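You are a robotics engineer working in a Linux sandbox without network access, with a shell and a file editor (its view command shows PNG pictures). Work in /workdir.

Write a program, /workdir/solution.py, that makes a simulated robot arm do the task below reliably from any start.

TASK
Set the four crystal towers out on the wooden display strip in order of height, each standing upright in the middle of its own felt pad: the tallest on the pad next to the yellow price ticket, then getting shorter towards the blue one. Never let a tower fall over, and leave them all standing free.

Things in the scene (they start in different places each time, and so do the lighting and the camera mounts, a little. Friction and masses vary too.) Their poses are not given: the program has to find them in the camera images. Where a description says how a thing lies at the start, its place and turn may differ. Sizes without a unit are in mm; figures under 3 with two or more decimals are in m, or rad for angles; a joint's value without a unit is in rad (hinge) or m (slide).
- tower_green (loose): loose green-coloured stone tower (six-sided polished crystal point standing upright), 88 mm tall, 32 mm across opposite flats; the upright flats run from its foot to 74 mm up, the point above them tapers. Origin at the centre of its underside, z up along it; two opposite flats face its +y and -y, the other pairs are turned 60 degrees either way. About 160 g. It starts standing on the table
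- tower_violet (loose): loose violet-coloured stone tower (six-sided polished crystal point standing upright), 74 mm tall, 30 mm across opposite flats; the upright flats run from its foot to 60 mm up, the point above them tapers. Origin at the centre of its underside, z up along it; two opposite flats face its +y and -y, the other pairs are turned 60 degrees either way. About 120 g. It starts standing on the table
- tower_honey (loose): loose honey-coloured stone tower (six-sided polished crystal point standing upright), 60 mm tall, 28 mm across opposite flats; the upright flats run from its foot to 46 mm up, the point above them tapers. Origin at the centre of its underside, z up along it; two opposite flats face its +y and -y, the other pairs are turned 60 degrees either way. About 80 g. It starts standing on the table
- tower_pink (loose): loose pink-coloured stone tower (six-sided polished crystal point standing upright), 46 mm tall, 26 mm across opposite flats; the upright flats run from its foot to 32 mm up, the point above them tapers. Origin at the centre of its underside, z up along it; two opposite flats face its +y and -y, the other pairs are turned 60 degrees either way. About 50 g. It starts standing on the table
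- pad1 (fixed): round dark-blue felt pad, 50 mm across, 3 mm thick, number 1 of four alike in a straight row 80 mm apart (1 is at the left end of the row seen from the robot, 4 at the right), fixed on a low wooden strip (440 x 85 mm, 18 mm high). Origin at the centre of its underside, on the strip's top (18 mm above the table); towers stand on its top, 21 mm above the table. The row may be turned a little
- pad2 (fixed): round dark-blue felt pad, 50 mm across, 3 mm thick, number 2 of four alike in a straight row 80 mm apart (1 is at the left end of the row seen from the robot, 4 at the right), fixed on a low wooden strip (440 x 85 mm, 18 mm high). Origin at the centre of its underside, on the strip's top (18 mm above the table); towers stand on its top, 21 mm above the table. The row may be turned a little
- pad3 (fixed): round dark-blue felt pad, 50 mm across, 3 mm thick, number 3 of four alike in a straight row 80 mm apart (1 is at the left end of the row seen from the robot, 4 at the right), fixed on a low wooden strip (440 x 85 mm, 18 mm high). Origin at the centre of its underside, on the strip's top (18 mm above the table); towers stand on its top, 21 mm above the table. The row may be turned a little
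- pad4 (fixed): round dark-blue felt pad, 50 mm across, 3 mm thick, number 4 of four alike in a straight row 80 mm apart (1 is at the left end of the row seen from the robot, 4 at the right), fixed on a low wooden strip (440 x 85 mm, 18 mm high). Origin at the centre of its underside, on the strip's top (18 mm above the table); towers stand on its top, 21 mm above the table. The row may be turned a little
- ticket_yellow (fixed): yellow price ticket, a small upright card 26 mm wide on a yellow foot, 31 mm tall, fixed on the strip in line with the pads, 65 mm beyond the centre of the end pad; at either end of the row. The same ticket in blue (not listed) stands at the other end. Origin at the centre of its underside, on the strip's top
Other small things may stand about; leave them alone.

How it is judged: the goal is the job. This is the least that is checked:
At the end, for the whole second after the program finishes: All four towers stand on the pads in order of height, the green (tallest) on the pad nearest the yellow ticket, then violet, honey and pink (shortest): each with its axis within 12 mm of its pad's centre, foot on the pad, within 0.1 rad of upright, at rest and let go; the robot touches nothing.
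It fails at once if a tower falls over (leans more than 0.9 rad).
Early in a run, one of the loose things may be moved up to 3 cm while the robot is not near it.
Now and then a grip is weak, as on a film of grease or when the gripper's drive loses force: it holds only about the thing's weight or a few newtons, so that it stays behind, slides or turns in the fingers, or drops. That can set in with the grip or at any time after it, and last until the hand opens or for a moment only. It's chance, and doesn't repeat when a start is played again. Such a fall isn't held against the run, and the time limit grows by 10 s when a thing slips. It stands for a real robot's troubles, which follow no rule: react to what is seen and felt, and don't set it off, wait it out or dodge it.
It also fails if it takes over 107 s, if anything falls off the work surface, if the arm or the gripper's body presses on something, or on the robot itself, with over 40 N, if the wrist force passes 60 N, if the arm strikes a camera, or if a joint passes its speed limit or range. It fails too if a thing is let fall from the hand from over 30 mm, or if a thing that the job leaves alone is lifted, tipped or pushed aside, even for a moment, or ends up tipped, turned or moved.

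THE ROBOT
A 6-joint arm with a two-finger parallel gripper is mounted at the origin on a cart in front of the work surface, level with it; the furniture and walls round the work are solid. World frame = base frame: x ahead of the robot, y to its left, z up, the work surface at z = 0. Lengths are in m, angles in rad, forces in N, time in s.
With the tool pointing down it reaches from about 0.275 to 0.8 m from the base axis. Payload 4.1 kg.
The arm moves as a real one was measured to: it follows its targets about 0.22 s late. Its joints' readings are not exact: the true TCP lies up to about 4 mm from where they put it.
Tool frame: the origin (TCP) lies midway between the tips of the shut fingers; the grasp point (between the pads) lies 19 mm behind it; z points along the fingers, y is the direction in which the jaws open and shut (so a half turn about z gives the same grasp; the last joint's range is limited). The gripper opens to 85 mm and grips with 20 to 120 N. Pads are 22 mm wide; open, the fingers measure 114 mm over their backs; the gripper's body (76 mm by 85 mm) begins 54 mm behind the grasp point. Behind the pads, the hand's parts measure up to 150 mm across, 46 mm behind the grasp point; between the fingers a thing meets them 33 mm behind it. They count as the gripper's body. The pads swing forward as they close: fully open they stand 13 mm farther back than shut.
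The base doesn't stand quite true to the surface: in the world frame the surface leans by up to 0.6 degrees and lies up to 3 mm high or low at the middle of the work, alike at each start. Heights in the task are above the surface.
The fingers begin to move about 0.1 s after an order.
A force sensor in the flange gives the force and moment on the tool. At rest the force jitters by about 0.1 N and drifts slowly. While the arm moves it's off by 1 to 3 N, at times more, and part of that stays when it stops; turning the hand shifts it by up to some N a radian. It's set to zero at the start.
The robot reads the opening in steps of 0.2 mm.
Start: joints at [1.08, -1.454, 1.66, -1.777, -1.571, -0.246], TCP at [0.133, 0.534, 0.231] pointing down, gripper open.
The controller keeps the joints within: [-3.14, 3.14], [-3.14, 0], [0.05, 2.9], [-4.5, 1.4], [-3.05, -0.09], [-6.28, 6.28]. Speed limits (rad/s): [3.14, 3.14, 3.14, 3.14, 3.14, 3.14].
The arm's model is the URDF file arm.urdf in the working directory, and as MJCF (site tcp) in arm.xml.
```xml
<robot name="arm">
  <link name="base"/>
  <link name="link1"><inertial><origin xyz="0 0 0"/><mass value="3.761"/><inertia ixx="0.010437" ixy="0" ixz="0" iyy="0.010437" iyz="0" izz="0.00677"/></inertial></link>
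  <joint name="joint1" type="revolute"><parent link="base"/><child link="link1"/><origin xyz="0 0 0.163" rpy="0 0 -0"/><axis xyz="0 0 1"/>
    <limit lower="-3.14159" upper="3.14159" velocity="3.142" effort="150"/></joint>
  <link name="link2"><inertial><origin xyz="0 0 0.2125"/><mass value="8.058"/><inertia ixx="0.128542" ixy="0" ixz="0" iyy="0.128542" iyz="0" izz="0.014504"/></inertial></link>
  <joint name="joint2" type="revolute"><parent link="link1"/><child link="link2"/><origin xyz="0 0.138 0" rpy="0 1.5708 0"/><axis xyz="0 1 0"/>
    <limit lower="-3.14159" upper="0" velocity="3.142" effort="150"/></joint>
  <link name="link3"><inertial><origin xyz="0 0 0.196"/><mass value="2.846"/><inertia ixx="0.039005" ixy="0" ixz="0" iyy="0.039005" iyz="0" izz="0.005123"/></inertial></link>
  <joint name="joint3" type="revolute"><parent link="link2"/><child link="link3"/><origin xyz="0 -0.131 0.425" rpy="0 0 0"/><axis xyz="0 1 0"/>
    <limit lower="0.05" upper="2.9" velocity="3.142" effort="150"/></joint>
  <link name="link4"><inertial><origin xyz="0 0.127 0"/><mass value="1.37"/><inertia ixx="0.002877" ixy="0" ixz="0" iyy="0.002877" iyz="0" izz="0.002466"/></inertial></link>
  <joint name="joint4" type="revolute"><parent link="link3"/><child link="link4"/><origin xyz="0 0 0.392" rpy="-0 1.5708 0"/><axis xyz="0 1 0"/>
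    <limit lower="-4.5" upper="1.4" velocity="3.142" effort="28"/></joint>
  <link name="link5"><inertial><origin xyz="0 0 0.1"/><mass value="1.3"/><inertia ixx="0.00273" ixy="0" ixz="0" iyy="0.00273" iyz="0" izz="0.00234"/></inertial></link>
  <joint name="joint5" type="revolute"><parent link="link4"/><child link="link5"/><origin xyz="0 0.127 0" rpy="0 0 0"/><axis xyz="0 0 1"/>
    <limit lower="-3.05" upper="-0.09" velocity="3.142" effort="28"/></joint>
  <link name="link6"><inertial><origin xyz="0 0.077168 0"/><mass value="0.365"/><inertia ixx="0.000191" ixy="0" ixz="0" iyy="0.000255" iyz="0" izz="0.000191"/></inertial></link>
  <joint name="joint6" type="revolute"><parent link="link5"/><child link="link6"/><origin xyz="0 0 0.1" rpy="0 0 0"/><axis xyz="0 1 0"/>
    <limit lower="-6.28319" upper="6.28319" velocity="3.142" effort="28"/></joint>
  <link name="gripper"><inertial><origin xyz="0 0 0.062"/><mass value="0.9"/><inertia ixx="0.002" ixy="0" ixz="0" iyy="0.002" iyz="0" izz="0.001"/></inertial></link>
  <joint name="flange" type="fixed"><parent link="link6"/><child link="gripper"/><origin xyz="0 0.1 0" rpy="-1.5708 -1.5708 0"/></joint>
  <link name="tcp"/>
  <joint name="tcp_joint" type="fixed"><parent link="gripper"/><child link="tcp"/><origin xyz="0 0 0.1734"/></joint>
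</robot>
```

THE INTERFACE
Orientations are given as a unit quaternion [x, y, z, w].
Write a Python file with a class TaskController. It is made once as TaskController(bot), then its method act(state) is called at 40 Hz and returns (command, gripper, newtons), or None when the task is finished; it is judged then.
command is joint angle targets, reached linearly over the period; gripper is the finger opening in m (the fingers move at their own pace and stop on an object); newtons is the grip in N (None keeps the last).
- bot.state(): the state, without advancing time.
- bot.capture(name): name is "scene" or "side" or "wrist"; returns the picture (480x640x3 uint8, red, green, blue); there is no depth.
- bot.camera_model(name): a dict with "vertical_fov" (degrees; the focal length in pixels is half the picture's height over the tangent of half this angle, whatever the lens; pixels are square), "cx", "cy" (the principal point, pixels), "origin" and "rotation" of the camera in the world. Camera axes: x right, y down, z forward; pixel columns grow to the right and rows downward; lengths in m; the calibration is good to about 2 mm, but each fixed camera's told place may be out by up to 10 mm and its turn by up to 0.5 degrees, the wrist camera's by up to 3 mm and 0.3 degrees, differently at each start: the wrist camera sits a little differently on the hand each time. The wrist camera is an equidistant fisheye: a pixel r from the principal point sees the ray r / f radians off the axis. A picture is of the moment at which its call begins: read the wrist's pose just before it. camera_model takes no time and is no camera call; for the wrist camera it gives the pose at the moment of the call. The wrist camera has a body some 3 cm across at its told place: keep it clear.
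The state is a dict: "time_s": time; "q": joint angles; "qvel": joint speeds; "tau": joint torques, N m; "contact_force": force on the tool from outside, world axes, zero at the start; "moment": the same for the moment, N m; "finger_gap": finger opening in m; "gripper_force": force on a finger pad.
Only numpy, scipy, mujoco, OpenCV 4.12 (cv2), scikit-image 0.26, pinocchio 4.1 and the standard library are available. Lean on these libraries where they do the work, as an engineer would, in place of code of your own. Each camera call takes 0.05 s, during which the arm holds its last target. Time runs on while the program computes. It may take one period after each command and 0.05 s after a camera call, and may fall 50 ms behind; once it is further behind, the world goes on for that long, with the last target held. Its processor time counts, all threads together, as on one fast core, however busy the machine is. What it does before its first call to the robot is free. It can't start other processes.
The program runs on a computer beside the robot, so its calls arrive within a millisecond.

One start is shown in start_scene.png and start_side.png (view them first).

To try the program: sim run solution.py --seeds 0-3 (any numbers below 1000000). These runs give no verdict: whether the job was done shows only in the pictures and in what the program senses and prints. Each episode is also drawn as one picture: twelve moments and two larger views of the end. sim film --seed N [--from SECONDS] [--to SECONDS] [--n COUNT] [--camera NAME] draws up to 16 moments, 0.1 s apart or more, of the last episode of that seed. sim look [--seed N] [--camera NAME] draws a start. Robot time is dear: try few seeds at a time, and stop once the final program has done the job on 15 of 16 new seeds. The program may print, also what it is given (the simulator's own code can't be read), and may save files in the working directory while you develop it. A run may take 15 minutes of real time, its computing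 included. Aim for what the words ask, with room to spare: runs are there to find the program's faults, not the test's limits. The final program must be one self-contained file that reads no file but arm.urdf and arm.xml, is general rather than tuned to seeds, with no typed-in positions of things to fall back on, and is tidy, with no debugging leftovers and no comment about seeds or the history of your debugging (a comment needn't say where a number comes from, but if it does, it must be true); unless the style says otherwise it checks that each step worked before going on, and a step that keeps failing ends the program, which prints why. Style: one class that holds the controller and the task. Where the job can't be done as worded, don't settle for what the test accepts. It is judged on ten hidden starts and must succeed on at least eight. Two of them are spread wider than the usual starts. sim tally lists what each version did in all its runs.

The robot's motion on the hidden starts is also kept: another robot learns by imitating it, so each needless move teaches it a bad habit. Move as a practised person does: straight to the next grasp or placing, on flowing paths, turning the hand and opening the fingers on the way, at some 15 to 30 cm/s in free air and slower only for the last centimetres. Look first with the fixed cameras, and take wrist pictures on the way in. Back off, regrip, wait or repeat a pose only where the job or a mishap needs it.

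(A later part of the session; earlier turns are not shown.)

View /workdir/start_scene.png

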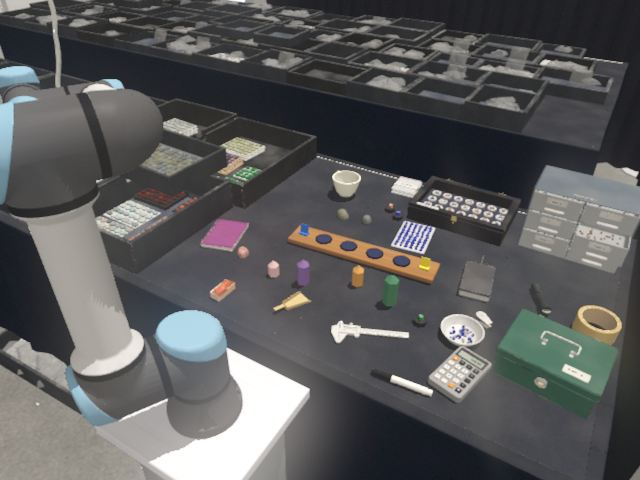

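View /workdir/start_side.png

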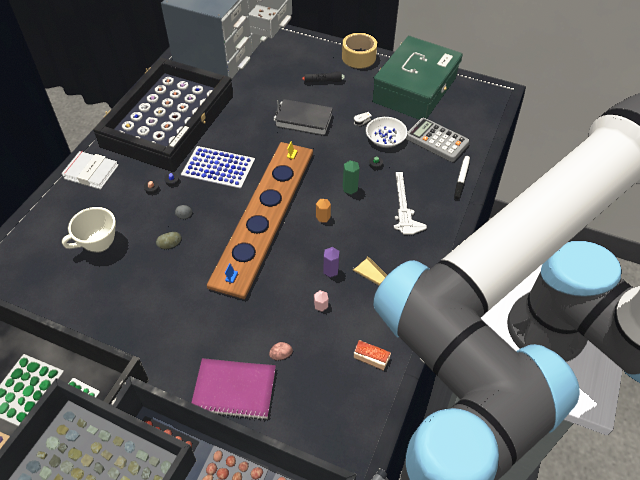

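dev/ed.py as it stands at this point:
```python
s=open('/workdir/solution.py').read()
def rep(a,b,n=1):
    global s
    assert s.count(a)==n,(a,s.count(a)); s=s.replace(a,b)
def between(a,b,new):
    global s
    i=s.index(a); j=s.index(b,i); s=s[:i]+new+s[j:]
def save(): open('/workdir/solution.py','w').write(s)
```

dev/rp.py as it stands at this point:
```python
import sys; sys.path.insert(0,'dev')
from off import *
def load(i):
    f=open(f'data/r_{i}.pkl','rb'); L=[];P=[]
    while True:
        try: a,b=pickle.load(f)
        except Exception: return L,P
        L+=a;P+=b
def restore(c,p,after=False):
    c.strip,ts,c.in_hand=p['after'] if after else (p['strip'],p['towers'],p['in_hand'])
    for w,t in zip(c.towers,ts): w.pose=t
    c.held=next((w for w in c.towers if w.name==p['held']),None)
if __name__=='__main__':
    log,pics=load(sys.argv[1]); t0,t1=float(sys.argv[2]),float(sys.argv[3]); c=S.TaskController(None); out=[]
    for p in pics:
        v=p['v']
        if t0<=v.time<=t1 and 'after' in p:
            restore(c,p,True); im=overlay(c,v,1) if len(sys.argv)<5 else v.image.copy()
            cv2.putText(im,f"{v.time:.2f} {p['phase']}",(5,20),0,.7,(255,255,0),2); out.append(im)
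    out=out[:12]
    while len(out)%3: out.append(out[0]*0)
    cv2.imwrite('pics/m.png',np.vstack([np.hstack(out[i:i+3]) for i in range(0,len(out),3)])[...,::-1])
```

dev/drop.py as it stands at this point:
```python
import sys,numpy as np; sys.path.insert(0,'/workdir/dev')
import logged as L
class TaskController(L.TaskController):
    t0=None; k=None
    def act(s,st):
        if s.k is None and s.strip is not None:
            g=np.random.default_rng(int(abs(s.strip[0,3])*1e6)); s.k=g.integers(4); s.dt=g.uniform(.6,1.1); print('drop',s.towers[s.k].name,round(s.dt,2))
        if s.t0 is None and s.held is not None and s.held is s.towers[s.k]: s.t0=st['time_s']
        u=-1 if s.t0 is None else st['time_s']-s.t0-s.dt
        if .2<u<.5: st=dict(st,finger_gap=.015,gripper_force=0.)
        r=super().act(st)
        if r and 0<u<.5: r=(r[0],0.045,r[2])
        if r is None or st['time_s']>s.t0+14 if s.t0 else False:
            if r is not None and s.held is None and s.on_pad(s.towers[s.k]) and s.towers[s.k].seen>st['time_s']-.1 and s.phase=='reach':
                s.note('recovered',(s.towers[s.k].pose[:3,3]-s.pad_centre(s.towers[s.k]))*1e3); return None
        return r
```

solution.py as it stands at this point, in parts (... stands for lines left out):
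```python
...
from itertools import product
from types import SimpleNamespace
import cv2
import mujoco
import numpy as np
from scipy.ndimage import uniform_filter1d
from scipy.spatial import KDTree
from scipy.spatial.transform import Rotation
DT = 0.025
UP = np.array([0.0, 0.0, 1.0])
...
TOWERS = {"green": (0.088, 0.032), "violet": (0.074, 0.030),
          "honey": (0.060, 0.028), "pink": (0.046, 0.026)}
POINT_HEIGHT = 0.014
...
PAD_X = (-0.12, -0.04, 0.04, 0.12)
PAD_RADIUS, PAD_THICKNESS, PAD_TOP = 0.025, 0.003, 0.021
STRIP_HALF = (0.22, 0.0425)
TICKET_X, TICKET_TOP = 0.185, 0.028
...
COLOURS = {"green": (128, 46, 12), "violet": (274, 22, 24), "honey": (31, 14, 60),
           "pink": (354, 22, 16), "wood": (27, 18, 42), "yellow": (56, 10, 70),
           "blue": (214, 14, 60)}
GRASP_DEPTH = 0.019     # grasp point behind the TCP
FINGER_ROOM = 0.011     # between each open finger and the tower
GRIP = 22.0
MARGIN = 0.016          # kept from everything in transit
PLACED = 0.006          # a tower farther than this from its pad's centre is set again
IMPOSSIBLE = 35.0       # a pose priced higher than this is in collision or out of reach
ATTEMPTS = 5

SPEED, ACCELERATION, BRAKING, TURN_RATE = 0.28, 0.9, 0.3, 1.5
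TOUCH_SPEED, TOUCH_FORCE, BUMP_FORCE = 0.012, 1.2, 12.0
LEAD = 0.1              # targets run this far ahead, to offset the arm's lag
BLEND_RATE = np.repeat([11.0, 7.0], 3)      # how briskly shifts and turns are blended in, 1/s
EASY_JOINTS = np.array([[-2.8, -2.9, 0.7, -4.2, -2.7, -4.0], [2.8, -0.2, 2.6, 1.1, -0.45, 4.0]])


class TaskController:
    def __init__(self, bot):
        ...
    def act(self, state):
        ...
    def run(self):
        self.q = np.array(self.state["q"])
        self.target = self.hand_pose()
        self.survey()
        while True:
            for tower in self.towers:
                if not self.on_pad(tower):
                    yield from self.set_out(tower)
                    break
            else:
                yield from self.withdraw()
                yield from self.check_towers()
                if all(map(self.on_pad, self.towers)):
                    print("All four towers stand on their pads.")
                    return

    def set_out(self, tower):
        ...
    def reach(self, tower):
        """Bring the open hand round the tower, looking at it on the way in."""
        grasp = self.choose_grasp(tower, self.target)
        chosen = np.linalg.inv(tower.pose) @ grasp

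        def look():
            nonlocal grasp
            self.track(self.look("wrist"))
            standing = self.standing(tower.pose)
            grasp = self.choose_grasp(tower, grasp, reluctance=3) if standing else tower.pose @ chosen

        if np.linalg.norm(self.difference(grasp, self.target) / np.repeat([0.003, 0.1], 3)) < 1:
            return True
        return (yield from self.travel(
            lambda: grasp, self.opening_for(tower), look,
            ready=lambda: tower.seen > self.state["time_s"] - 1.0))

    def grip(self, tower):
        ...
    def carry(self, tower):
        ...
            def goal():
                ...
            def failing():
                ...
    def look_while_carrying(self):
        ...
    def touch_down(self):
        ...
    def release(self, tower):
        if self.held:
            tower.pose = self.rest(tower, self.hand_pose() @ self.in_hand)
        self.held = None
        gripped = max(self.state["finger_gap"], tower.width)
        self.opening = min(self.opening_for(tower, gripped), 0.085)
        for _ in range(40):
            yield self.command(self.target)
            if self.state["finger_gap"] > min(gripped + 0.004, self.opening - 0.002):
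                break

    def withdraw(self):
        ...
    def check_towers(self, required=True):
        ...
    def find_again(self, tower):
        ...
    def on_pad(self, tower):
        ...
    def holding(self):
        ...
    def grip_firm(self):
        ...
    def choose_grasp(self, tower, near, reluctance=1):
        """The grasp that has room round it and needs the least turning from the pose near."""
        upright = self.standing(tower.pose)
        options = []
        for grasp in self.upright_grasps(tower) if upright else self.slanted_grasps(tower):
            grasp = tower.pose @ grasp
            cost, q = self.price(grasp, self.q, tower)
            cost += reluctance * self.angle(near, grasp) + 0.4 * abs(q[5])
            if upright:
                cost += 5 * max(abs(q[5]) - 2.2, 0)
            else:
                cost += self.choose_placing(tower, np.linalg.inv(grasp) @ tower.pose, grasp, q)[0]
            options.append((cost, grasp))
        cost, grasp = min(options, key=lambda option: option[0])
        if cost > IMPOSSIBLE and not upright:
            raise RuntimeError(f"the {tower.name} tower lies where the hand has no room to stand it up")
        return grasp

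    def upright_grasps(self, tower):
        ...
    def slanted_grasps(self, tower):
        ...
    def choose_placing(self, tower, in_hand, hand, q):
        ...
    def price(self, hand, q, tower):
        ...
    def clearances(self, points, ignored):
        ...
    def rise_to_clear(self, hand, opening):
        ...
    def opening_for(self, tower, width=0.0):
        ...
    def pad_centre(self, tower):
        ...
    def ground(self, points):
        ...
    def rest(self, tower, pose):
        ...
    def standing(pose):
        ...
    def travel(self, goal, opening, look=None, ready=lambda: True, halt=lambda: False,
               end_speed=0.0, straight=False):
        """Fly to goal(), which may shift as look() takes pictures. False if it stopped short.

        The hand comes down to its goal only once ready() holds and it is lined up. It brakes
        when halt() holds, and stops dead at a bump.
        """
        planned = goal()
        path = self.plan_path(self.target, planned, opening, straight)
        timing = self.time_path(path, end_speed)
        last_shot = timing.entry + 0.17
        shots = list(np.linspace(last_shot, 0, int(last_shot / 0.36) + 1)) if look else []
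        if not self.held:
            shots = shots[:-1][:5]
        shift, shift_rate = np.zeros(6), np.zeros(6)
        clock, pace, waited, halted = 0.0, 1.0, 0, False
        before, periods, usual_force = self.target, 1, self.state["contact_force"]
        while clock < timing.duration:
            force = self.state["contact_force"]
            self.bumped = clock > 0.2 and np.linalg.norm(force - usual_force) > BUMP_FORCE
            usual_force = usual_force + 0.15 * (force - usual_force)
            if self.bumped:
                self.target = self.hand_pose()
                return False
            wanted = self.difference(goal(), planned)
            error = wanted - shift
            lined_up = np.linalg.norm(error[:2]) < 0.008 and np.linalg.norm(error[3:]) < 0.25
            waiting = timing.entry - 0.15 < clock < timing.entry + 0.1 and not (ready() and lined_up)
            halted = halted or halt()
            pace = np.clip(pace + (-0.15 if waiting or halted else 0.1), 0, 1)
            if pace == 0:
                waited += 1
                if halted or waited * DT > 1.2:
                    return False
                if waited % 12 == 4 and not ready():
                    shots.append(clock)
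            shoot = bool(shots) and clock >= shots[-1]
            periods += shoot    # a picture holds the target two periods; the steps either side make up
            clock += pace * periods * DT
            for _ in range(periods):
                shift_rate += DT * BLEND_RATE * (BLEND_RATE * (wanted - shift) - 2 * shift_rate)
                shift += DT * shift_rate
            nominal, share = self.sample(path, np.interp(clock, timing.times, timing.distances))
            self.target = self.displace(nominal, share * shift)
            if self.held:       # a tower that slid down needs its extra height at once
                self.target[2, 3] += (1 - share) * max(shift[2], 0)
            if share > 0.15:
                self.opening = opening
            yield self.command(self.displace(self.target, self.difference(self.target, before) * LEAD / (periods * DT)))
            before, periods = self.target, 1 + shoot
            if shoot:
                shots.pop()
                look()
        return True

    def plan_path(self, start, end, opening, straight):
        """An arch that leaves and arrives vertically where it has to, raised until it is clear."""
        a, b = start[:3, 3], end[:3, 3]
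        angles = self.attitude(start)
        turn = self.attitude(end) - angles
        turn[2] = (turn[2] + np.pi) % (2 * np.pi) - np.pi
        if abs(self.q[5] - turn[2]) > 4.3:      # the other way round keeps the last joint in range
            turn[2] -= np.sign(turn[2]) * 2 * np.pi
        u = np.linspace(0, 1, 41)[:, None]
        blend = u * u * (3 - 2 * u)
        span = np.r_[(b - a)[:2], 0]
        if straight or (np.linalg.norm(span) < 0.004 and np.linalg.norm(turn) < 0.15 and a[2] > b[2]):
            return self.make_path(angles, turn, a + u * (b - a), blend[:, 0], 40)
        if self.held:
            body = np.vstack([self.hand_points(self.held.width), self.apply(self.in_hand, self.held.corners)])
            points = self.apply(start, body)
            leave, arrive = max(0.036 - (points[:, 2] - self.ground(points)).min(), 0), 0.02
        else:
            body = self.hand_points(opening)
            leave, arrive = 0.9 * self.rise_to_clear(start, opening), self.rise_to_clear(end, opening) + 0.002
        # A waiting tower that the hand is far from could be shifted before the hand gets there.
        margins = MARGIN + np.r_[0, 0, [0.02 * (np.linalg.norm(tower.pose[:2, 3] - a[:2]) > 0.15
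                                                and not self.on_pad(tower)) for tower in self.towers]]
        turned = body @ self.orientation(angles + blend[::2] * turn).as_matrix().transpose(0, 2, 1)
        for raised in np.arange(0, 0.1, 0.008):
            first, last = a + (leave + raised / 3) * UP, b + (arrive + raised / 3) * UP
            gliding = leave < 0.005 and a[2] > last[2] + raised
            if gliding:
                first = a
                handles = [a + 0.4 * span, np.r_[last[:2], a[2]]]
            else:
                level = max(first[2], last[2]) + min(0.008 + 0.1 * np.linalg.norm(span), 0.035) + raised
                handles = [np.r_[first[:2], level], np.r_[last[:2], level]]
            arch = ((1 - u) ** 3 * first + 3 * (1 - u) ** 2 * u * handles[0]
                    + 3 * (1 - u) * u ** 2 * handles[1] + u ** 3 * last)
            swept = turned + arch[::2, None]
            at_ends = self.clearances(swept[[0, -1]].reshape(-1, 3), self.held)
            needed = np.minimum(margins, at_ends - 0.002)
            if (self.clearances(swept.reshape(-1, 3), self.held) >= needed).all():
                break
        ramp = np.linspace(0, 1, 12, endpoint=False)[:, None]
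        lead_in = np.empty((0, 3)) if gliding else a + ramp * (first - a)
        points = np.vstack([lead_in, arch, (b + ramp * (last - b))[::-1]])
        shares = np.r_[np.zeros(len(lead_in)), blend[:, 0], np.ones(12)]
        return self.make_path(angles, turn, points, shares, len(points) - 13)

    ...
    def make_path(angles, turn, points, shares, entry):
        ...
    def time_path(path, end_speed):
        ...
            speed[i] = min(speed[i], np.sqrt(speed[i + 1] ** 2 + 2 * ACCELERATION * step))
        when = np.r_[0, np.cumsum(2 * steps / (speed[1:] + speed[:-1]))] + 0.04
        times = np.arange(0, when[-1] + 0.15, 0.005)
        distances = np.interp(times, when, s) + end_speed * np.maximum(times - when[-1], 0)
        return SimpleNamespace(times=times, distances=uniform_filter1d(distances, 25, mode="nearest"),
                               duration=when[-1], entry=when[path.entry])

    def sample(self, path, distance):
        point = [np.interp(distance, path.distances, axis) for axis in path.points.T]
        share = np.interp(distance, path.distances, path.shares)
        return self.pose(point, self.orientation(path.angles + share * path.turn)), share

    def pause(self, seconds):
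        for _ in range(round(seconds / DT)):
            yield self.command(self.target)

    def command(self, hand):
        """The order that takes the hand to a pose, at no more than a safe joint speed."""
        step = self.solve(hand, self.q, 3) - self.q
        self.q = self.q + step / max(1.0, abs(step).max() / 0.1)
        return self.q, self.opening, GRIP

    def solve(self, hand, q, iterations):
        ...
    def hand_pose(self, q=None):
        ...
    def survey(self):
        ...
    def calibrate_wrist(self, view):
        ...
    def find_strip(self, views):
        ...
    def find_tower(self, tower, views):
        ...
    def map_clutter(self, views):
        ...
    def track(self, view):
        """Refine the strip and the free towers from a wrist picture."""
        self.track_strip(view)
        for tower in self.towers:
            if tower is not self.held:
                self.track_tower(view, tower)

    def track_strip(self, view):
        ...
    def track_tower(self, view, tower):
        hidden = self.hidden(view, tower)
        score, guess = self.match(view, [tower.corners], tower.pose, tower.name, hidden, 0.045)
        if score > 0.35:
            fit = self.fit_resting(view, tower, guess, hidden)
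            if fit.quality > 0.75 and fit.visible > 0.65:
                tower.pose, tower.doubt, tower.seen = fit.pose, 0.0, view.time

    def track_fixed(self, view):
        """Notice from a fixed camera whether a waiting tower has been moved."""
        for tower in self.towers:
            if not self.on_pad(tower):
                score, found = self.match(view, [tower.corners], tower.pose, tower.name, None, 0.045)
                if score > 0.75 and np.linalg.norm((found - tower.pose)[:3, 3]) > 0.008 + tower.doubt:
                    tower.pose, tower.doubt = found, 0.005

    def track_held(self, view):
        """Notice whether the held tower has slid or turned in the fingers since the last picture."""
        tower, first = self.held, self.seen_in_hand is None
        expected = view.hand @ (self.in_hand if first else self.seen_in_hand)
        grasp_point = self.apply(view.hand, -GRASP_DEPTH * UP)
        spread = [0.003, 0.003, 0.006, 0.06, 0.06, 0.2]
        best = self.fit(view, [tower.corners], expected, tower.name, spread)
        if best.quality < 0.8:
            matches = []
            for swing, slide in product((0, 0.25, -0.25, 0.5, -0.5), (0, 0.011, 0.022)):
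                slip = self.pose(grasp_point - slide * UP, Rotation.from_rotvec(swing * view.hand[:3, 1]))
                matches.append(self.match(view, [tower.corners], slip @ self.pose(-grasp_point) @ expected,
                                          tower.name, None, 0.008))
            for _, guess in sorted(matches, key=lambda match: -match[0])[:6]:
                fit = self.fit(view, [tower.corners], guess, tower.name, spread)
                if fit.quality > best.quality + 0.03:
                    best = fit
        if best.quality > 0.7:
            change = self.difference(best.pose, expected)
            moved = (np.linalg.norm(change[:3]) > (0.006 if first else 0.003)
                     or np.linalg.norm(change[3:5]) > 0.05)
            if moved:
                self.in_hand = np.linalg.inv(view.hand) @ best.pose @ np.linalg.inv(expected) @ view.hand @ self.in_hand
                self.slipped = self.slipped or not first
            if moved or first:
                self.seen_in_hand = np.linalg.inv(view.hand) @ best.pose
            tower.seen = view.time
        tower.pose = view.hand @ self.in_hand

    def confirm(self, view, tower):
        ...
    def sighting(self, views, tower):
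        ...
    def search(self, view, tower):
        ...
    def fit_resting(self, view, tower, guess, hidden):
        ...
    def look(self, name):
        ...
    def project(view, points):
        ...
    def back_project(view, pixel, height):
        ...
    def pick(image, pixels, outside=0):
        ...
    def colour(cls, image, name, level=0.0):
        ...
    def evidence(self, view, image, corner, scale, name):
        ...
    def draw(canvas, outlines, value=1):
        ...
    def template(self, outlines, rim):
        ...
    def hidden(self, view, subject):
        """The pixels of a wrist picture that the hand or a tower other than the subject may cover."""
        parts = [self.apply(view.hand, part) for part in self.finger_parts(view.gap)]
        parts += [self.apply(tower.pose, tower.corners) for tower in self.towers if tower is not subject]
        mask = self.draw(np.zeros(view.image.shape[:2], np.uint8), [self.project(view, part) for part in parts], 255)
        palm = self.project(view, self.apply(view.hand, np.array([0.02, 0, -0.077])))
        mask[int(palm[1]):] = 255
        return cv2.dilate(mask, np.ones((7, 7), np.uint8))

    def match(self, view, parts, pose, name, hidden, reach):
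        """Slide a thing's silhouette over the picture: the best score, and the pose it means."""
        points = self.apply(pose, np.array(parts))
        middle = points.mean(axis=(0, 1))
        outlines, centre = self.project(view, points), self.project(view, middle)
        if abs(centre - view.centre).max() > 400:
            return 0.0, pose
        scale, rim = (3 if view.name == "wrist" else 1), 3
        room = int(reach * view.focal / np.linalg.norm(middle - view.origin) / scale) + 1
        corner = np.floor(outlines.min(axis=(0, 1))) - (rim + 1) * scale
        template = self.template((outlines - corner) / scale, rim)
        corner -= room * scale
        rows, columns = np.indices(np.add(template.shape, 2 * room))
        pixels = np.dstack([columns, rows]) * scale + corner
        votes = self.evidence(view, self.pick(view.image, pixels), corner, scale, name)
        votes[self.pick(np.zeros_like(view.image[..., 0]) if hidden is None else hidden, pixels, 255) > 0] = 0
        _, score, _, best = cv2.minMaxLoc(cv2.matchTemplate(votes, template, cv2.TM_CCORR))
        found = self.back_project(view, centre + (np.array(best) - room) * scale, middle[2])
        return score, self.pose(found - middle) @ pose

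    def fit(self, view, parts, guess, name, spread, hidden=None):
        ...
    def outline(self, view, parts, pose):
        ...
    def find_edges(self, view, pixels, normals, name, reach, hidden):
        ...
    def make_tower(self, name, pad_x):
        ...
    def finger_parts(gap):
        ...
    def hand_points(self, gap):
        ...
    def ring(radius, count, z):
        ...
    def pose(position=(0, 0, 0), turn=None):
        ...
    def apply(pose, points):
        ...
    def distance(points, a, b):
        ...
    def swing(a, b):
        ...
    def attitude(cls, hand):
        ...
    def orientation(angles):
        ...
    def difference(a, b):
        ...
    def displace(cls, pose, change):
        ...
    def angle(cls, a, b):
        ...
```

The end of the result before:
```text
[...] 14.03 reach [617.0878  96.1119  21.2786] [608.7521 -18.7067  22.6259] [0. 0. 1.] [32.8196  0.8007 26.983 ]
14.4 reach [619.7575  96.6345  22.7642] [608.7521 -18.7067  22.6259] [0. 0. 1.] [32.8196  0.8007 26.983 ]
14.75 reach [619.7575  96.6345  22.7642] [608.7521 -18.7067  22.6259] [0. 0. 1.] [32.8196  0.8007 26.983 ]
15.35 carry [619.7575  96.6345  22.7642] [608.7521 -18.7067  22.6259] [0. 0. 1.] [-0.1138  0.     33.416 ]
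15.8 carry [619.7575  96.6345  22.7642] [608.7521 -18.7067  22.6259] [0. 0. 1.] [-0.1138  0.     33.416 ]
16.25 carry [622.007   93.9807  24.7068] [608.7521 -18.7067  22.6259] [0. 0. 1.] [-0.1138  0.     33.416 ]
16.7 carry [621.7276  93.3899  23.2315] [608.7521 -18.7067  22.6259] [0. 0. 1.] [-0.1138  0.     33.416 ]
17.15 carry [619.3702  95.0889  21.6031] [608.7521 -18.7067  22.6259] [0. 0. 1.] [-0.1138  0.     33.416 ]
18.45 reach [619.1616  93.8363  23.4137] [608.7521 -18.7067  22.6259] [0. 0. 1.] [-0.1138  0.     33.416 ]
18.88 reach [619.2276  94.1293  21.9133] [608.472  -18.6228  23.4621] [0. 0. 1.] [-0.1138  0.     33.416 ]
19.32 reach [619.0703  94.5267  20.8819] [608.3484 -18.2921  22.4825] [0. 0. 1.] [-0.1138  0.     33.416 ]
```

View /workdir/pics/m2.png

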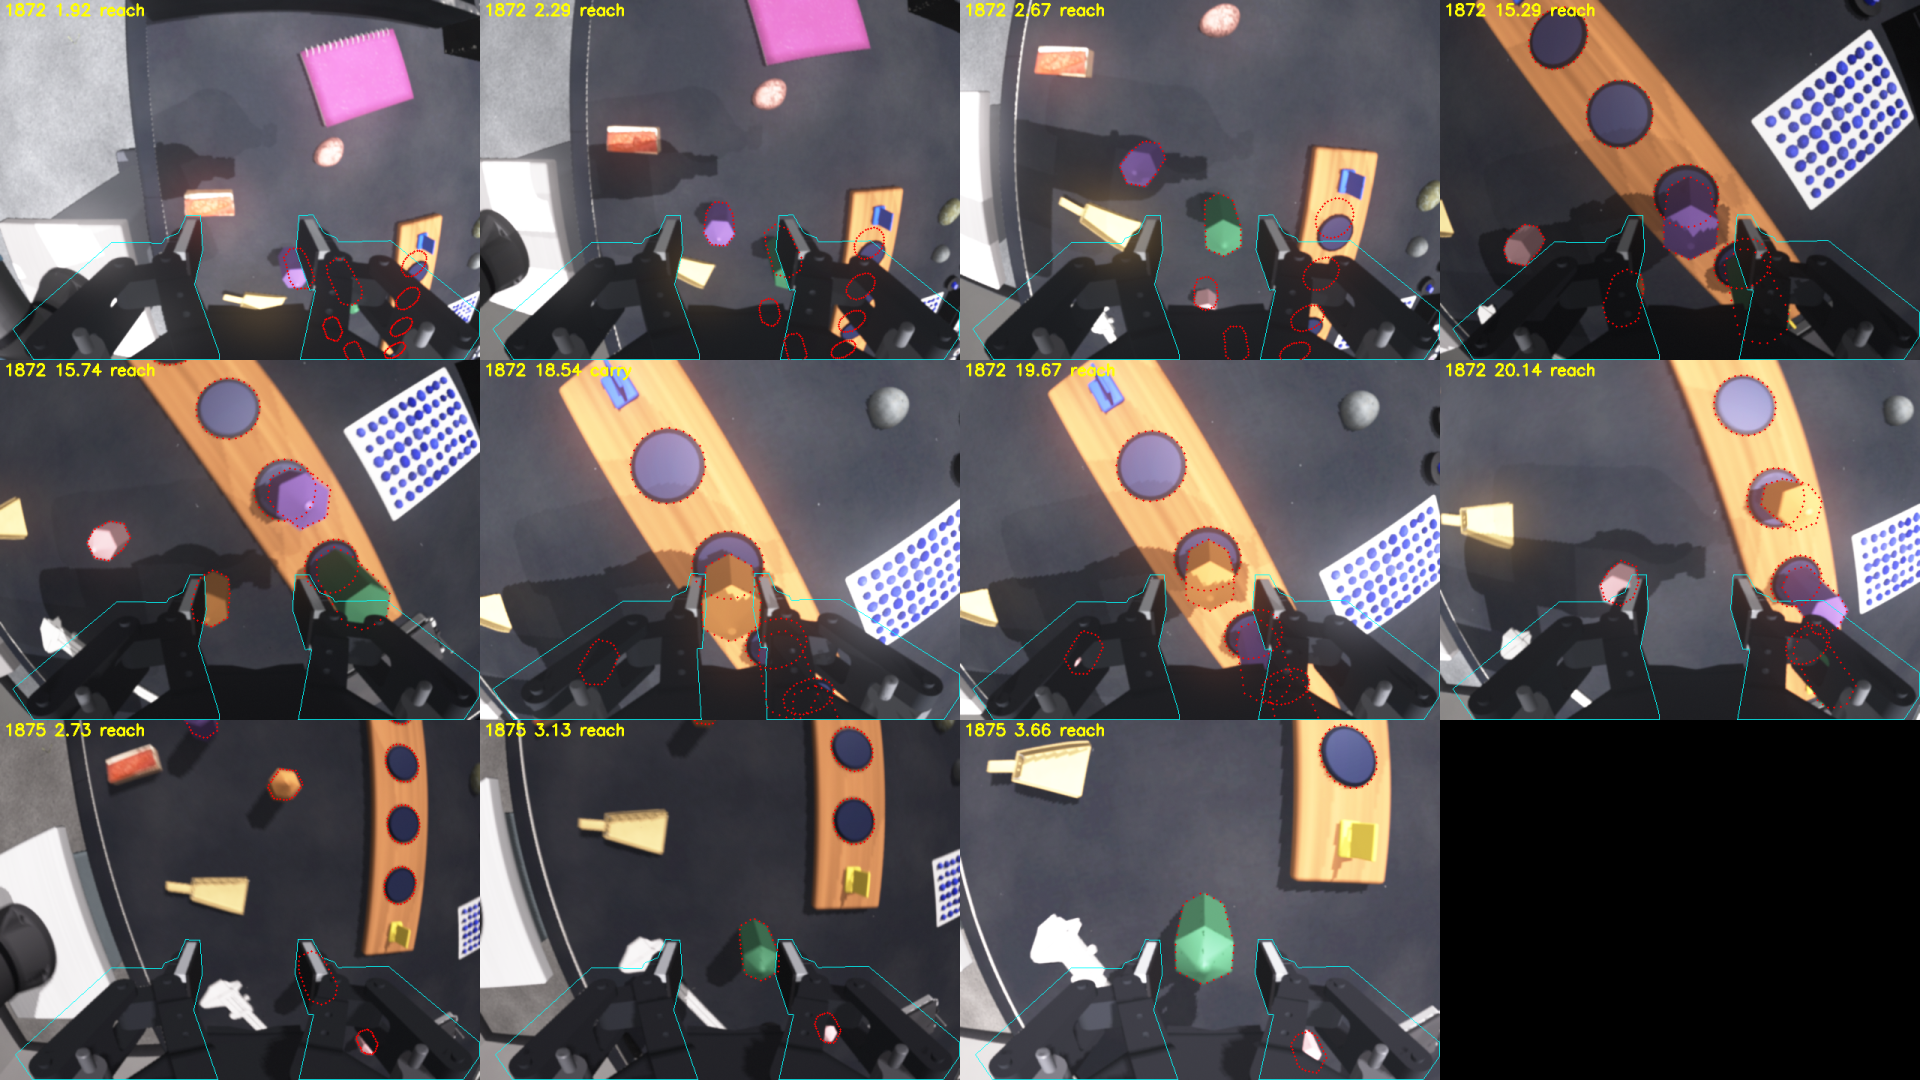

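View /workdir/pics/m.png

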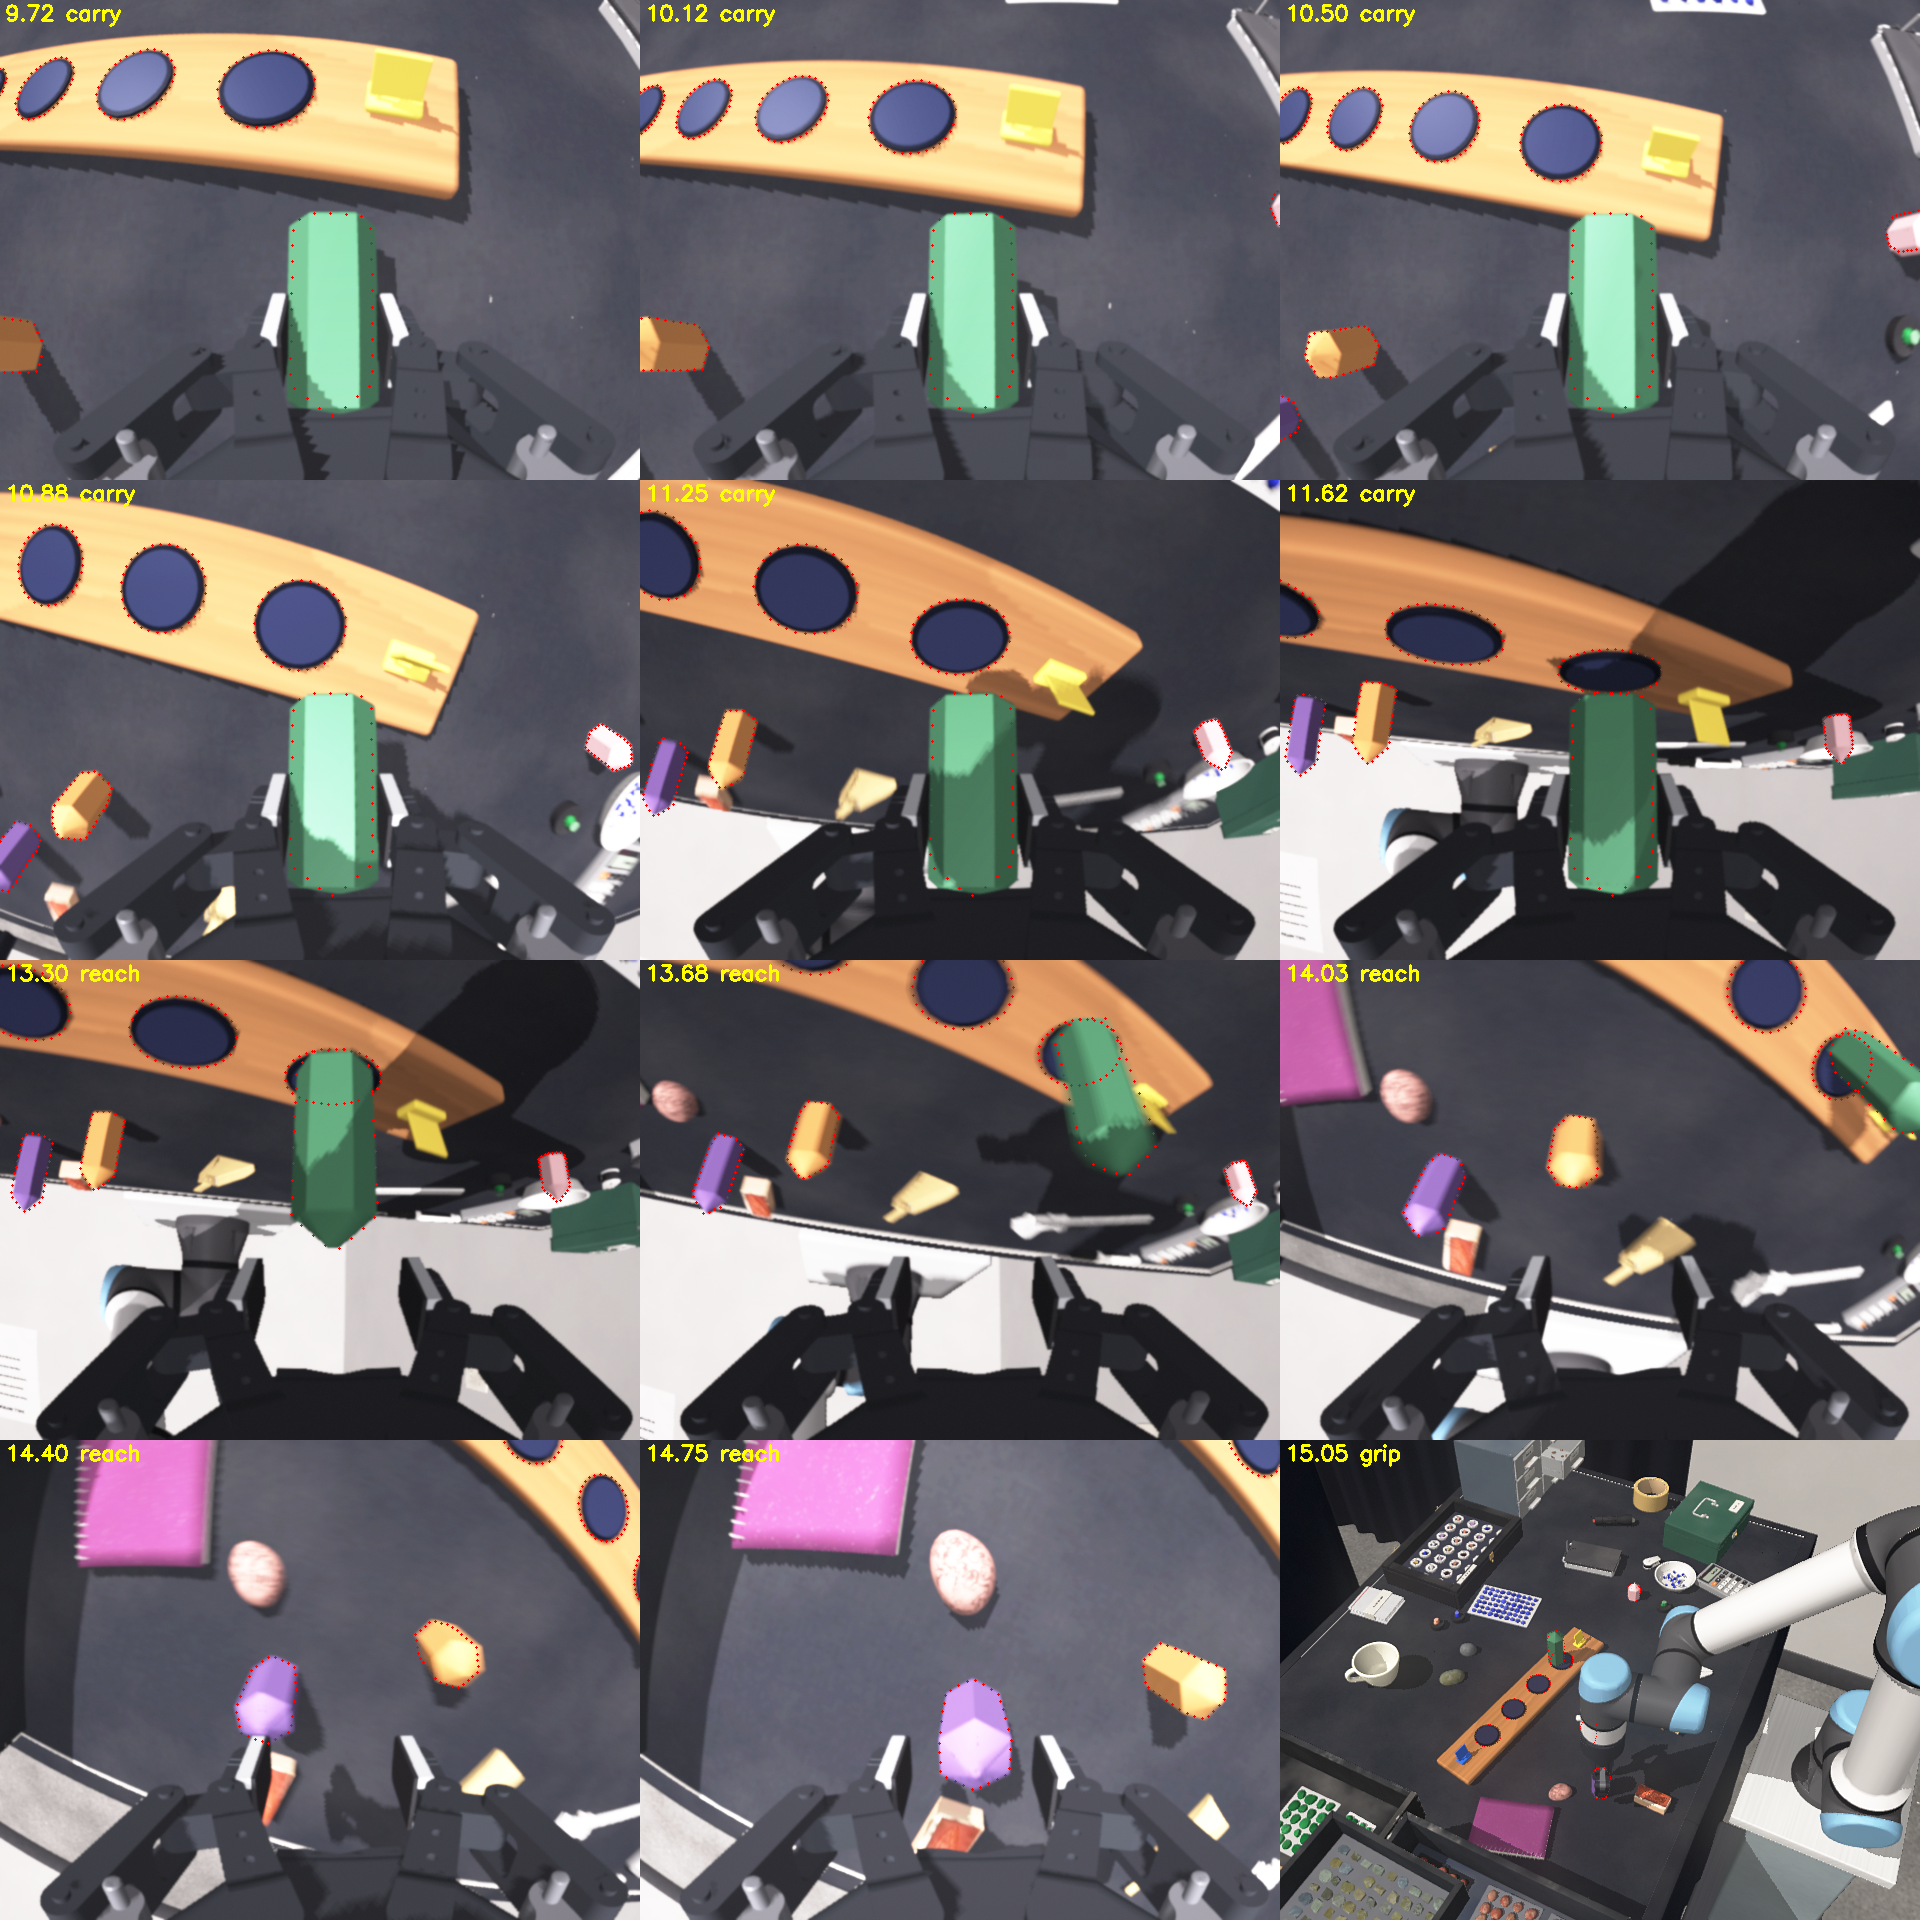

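```bash
cd /workdir; python3 - <<'E'
import sys; sys.path.insert(0,'dev')
from ed import *
rep("SPEED, ACCELERATION, BRAKING, TURN_RATE = 0.28, 0.9, 0.3, 1.5","SPEED, JOINT_SPEED = 0.28, 1.5\nACCELERATION, CORNERING, BRAKING = 0.9, 1.5, 0.3    # m/s^2; BRAKING is for the last 15 mm")
between('    def plan_path','    def sample(','''    def plan_path(self, end, opening, straight):
        """Points from the present target to a pose, and how much of the turn is done at each."""
        start = self.target
        a, b = start[:3, 3], end[:3, 3]
        angles = self.attitude(start)
        turn = self.attitude(end) - angles
        turn[2] = (turn[2] + np.pi) % (2 * np.pi) - np.pi
        if abs(self.q[5] - turn[2]) > 4.3:      # the other way round keeps the last joint in range
            turn[2] -= np.sign(turn[2]) * 2 * np.pi
        if straight or (np.linalg.norm((b - a)[:2]) < 0.004 and np.linalg.norm(turn) < 0.15 and a[2] > b[2]):
            middle = np.linspace(a, b, 21)
        else:
            middle = self.clear_arch(start, end, angles, turn, opening)
        lead_in, lead_out = (np.linspace(tip, joint, int(np.ceil(abs(joint - tip)[2] / 0.002)), endpoint=False)
                             for tip, joint in ((a, middle[0]), (b, middle[-1])))
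        points = np.vstack([lead_in, middle, lead_out[::-1]])
        distances = np.r_[0, np.cumsum(np.linalg.norm(np.diff(points, axis=0), axis=1) + 1e-5)]
        return SimpleNamespace(points=points, distances=distances, angles=angles, turn=turn,
                               shares=np.r_[np.zeros(len(lead_in)), self.ease(len(middle)), np.ones(len(lead_out))],
                               entry=len(lead_in) + len(middle) - 1)

    def clear_arch(self, start, end, angles, turn, opening):
        """The lowest arch that is clear, between the vertical stretches at either end of a move."""
        a, b = start[:3, 3], end[:3, 3]
        if self.held:
            body = np.vstack([self.hand_points(self.held.width), self.apply(self.in_hand, self.held.corners)])
            points = self.apply(start, body)
            leave, arrive = max(0.03 - (points[:, 2] - self.ground(points)).min(), 0), 0.012
        else:
            body = self.hand_points(opening)
            leave, arrive = 0.75 * self.rise_to_clear(start, opening), self.rise_to_clear(end, opening) + 0.006
        # A waiting tower that the hand is far from could be shifted before the hand gets there.
        margins = MARGIN + np.r_[0, 0, [0.02 * (np.linalg.norm(tower.pose[:2, 3] - a[:2]) > 0.15
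                                                and not self.on_pad(tower)) for tower in self.towers]]
        for raised in np.arange(0, 0.1, 0.007):
            first, last = a + (leave + raised / 3) * UP, b + (arrive + raised / 3) * UP
            level = max(first[2], last[2]) + 0.024 + raised / 1.5
            if leave < 0.005 and a[2] > last[2] + 0.015 + raised:       # high enough already
                first, level = a, a[2]
            arch = self.arch(first, last, level)
            checked = np.r_[0:len(arch) - 1:4, -1]
            turns = self.orientation(angles + self.ease(len(arch))[checked, None] * turn).as_matrix()
            swept = body @ turns.transpose(0, 2, 1) + arch[checked, None]
            needed = np.minimum(margins, self.clearances(swept[[0, -1]].reshape(-1, 3), self.held) - 0.002)
            if (self.clearances(swept.reshape(-1, 3), self.held) >= needed).all():
                break
        return arch

    @staticmethod
    def arch(first, last, level):
        """Evenly spaced points up a quarter ellipse, along a level stretch and down another."""
        span = np.r_[(last - first)[:2], 0]
        rise, fall = level - first[2], level - last[2]
        stretch = span / max(np.linalg.norm(span) / 2.0, rise + fall)
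        angle = np.linspace(0, np.pi / 2, 25)[:, None]
        points = np.vstack([first + rise * (np.sin(angle) * UP + (1 - np.cos(angle)) * stretch),
                            (last + fall * (np.sin(angle) * UP - (1 - np.cos(angle)) * stretch))[::-1]])
        along = np.r_[0, np.cumsum(np.linalg.norm(np.diff(points, axis=0), axis=1))]
        even = np.linspace(0, along[-1], max(int(along[-1] / 0.004), 20))
        return np.column_stack([np.interp(even, along, axis) for axis in points.T])

    @staticmethod
    def ease(count):
        u = np.linspace(0, 1, count)
        return u * u * (3 - 2 * u)

    def time_path(self, path, end_speed):
        """Distance against time, within the limits on speed and acceleration."""
        s = path.distances
        knots, joints = np.linspace(0, s[-1], 17), [self.q]
        for knot in knots:
            joints.append(self.solve(self.sample(path, knot)[0], joints[-1], 2))
        gearing = np.interp(s, knots, abs(np.gradient(joints[1:], knots, axis=0)).max(axis=1))
        bend = np.linalg.norm(np.gradient(np.gradient(path.points, s, axis=0), s, axis=0), axis=1)
        limit = np.minimum(np.sqrt(CORNERING / (uniform_filter1d(bend, 3) + 1e-6)), JOINT_SPEED / (gearing + 1e-6))
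        # One swell of speed flows better than a spurt before each bend.
        middle = abs(s - s[-1] / 2).argmin()
        swell = np.r_[np.minimum.accumulate(limit[middle::-1])[::-1], np.minimum.accumulate(limit[middle + 1:])]
        left = s[-1] - s
        gentle = np.minimum(left, 0.015)
        stopping = np.sqrt(end_speed ** 2 + 2 * BRAKING * gentle + 2 * ACCELERATION * (left - gentle))
        speed = np.min([limit, np.clip(swell, SPEED / 2, SPEED), stopping], axis=0)
        speed[0] = 0
        steps = np.diff(s)
        for i, step in enumerate(steps):
            speed[i + 1] = min(speed[i + 1], np.sqrt(speed[i] ** 2 + 2 * ACCELERATION * step))
        for i, step in reversed(list(enumerate(steps))):
            speed[i] = min(speed[i], np.sqrt(speed[i + 1] ** 2 + 2 * ACCELERATION * step))
        when = np.r_[0, np.cumsum(2 * steps / (speed[1:] + speed[:-1]))] + 0.04
        times = np.arange(0, when[-1] + 0.15, 0.005)
        distances = np.interp(times, when, s) + end_speed * np.maximum(times - when[-1], 0)
        return SimpleNamespace(times=times, distances=uniform_filter1d(distances, 25, mode="nearest"),
                               duration=when[-1], entry=when[path.entry])

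''')
rep("self.plan_path(self.target, planned, opening, straight)","self.plan_path(planned, opening, straight)")
rep('''np.linalg.norm(error[:2]) < 0.008 and np.linalg.norm(error[3:]) < 0.25
            waiting = timing.entry - 0.15 < clock''','''np.linalg.norm(error[:2]) < 0.014 and np.linalg.norm(error[3:]) < 0.3
            waiting = timing.entry - 0.03 < clock''')
rep('''                if waited % 12 == 4 and not ready():
                    shots.append(clock)
            shoot = bool(shots) and clock >= shots[-1]
''','''            due = bool(shots) and clock >= shots[-1]
            shoot = due or (not ready() and periods == 1 and clock > timing.entry - 0.2)
''')
rep('''            if shoot:
                shots.pop()
                look()
''','''            if due:
                shots.pop()
            if shoot:
                look()
''')
rep('''            yield self.command(self.displace(self.target, self.difference(self.target, before) * LEAD / (periods * DT)))
''','''            velocity = self.difference(self.target, before) / (periods * DT)
            yield self.command(self.displace(self.target, LEAD * velocity), periods)
''')
rep("waited * DT > 1.2","waited > 20")
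rep('''    def command(self, hand):''','''    def command(self, hand, periods=1):''')
rep("abs(step).max() / 0.1)","abs(step).max() / (1.6 * JOINT_SPEED * periods * DT))")
rep('''            standing = self.standing(tower.pose)
            grasp = self.choose_grasp(tower, grasp, reluctance=3) if standing else tower.pose @ chosen
''','''            grasp = self.choose_grasp(tower, grasp, reluctance=3) if upright else tower.pose @ chosen
''')
rep('''        grasp = self.choose_grasp(tower, self.target)
''','''        upright = self.standing(tower.pose)
        grasp = self.choose_grasp(tower, self.target)
''')
rep("ready=lambda: tower.seen >","ready=lambda: not upright or tower.seen >")
rep('''            cost += reluctance * self.angle(near, grasp) + 0.4 * abs(q[5])
''','''            # With the last joint near zero the camera faces the strip; at first that is worth a turn.
            cost += reluctance * self.angle(near, grasp) + (0.4 if self.strip_fixed else 1.3) * abs(q[5])
''')
rep('''        self.track_strip(view)
        for tower in self.towers:
            if tower is not self.held:
''','''        if view.hand[2, 2] < -0.9:
            self.track_strip(view)
        for tower in self.towers:
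            sight = view.origin - tower.pose[:3, 3]
            if tower is not self.held and sight[2] > 0.5 * np.linalg.norm(sight):
''')
rep("fit.visible > 0.65:","fit.visible > 0.5:")
rep('''        best = self.fit(view, [tower.corners], expected, tower.name, spread)''','''        hidden = self.behind_palm(view)
        best = self.fit(view, [tower.corners], expected, tower.name, spread, hidden)''')
rep("tower.name, None, 0.008))","tower.name, hidden, 0.008))")
rep("fit = self.fit(view, [tower.corners], guess, tower.name, spread)\n","fit = self.fit(view, [tower.corners], guess, tower.name, spread, hidden)\n")
between("        mask = self.draw(np.zeros(view.image.shape[:2]","    def match(",'''        mask = self.draw(self.behind_palm(view), [self.project(view, part) for part in parts], 255)
        return cv2.dilate(mask, np.ones((7, 7), np.uint8))

    def behind_palm(self, view):
        mask = np.zeros(view.image.shape[:2], np.uint8)
        mask[int(self.project(view, self.apply(view.hand, np.array([0.02, 0, -0.077])))[1]):] = 255
        return mask

''')
rep('''            if self.state["finger_gap"] > min(gripped''','''            if self.state["finger_gap"] > min(gripped''')
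rep('''        self.opening = min(self.opening_for(tower, gripped), 0.085)
''','''        self.opening = min(self.opening_for(tower, gripped), 0.085)
        yield self.command(self.target)
        self.track_fixed(self.look("side"))
''')
rep("            if not self.on_pad(tower):\n                score, found","            if not self.on_pad(tower) and np.linalg.norm((tower.pose - view.hand)[:2, 3]) > 0.05:\n                score, found")
save()
E
python3 - <<'E'
import sys; sys.path.insert(0,'/workdir/dev')
from rp import *
c=S.TaskController(None); np.set_printoptions(precision=3,suppress=True)
for i,t0,t1 in ((1875,9.5,12),(1871,13.2,15.6)):
    log,pics=load(i); first=True
    for k,p in enumerate(pics):
        v=p['v']
        if t0<v.time<t1 and p['held'] and v.name=='wrist':
            if first: restore(c,p); ih=c.in_hand; c.seen_in_hand=None; first=False
            c.track_held(v); print(v.time,c.difference(c.seen_in_hand,ih),c.in_hand is ih,c.held.seen==v.time)
E
sed -i "s/st\['time_s'\]>s.t0+14/st['time_s']>s.t0+3/" dev/drop.py;  sim run dev/drop.py --seeds 11-16
```

```text
9.725 [ 0.001  0.     0.    -0.027 -0.004 -0.016] True True
10.125 [ 0.     0.     0.    -0.072 -0.002 -0.042] False True
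10.5 [ 0.     0.     0.    -0.072 -0.002 -0.042] False True
10.875 [ 0.     0.     0.    -0.072 -0.002 -0.042] False True
11.25 [ 0.     0.     0.    -0.072 -0.002 -0.042] False True
11.625 [ 0.     0.     0.    -0.072 -0.002 -0.042] False True
13.3667 [ 0.     0.     0.001 -0.029  0.001 -0.02 ] True True
13.7667 [ 0.     0.     0.001 -0.029  0.001 -0.02 ] True True
14.1417 [ 0.     0.     0.001 -0.029  0.001 -0.02 ] True True
14.5167 [ 0.     0.     0.001 -0.029  0.001 -0.02 ] True True
14.8917 [ 0.     0.     0.001 -0.029  0.001 -0.02 ] True True
15.2917 [ 0.     0.     0.001 -0.029  0.001 -0.02 ] True True
seed 11: ran (11.55 s, 0.88 s of it while the program computed)
  peaks (forces smoothed over 0.04 s; joint_speed as a share of its limit): {'wrist_N': 2.27, 'joint_speed': 0.32}
  printed:
    id 2049
    drop green 0.82
    5.33 carry green False 1.20s 
    The green tower slipped out of the fingers; looking for it.
    Giving up: the green tower cannot be found again
    31.5/26N
    final offsets mm [  3.5 276.  163.1 517.8]
seed 12: ran (12.16 s, 0.18 s of it while the program computed)
  peaks (forces smoothed over 0.04 s; joint_speed as a share of its limit): {'wrist_N': 12.23, 'joint_speed': 0.53}
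  printed:
    id 2047
    drop green 0.76
    5.33 carry green False 1.15s 
    The green tower slipped out of the fingers; looking for it.
    5.88 find_again green None 0.00s 
    10.81 recovered [ 1.2 -3.6  0. ]
seed 13: ran (19.59 s, 0.57 s of it while the program computed)
  peaks (forces smoothed over 0.04 s; joint_speed as a share of its limit): {'wrist_N': 30.73, 'joint_speed': 0.26}
  printed:
    id 2048
    drop honey 0.93
    13.09 carry honey False 1.32s 
    The honey tower slipped out of the fingers; looking for it.
    14.42 find_again honey None 0.78s 
    18.24 recovered [ 0.6 -0.1  0. ]
seed 14: ran (25.52 s, 1.48 s of it while the program computed)
  peaks (forces smoothed over 0.04 s; joint_speed as a share of its limit): {'wrist_N': 44.63, 'joint_speed': 0.52}
  printed:
    id 2052
    drop pink 0.79
    18.07 carry pink False 1.18s 
    The pink tower slipped out of the fingers; looking for it.
    18.62 find_again pink None 0.00s 
    20.54 reach pink False 1.92s 
    Could not get round the pink tower; looking again.
    20.77 find_again pink None 0.00s 
    21.57 reach pink False 0.81s 
    Could not get round the pink tower; looking again.
    21.80 find_again pink None 0.00s 
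    22.60 reach pink False 0.80s 
    Could not get round the pink tower; looking again.
    22.82 find_again pink None 0.00s 
    23.63 reach pink False 0.81s 
    Could not get round the pink tower; looking again.
    23.86 find_again pink None 0.00s 
    Giving up: the pink tower is not on its pad after 5 attempts
    31.5/24N dz0.9/25N | 29.6/25N dz0.5/26N | 27.5/25N dz0.3/26N | 25.6/24N
    final offsets mm [  2.8   1.8   1.6 171.8]
seed 15: ran (19.39 s, 0.29 s of it while the program computed)
  peaks (forces smoothed over 0.04 s; joint_speed as a share of its limit): {'wrist_N': 11.35, 'joint_speed': 0.35}
  printed:
    id 2083
    drop honey 0.93
    13.64 carry honey False 1.38s 
    The honey tower slipped out of the fingers; looking for it.
    14.14 find_again honey None 0.00s 
    18.04 recovered [ 3.2 -0.6  0. ]
seed 16: ran (14.62 s, 0.72 s of it while the program computed)
  peaks (forces smoothed over 0.04 s; joint_speed as a share of its limit): {'wrist_N': 8.85, 'joint_speed': 0.44}
  printed:
    id 2091
    drop violet 0.97
    9.86 carry violet False 1.30s 
    The violet tower slipped out of the fingers; looking for it.
    Giving up: the violet tower cannot be found again
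    31.5/26N dz-0.0/26N | 29.6/25N
    final offsets mm [  0.7   5.1 314.3 213.5]
seed 11 drawn, picture: /workdir/pics/film_37_11.png
seed 12 drawn, picture: /workdir/pics/film_37_12.png
seed 13 drawn, picture: /workdir/pics/film_37_13.png
seed 14 drawn, picture: /workdir/pics/film_37_14.png
seed 15 drawn, picture: /workdir/pics/film_37_15.png
seed 16 drawn, picture: /workdir/pics/film_37_16.png
6 run
```

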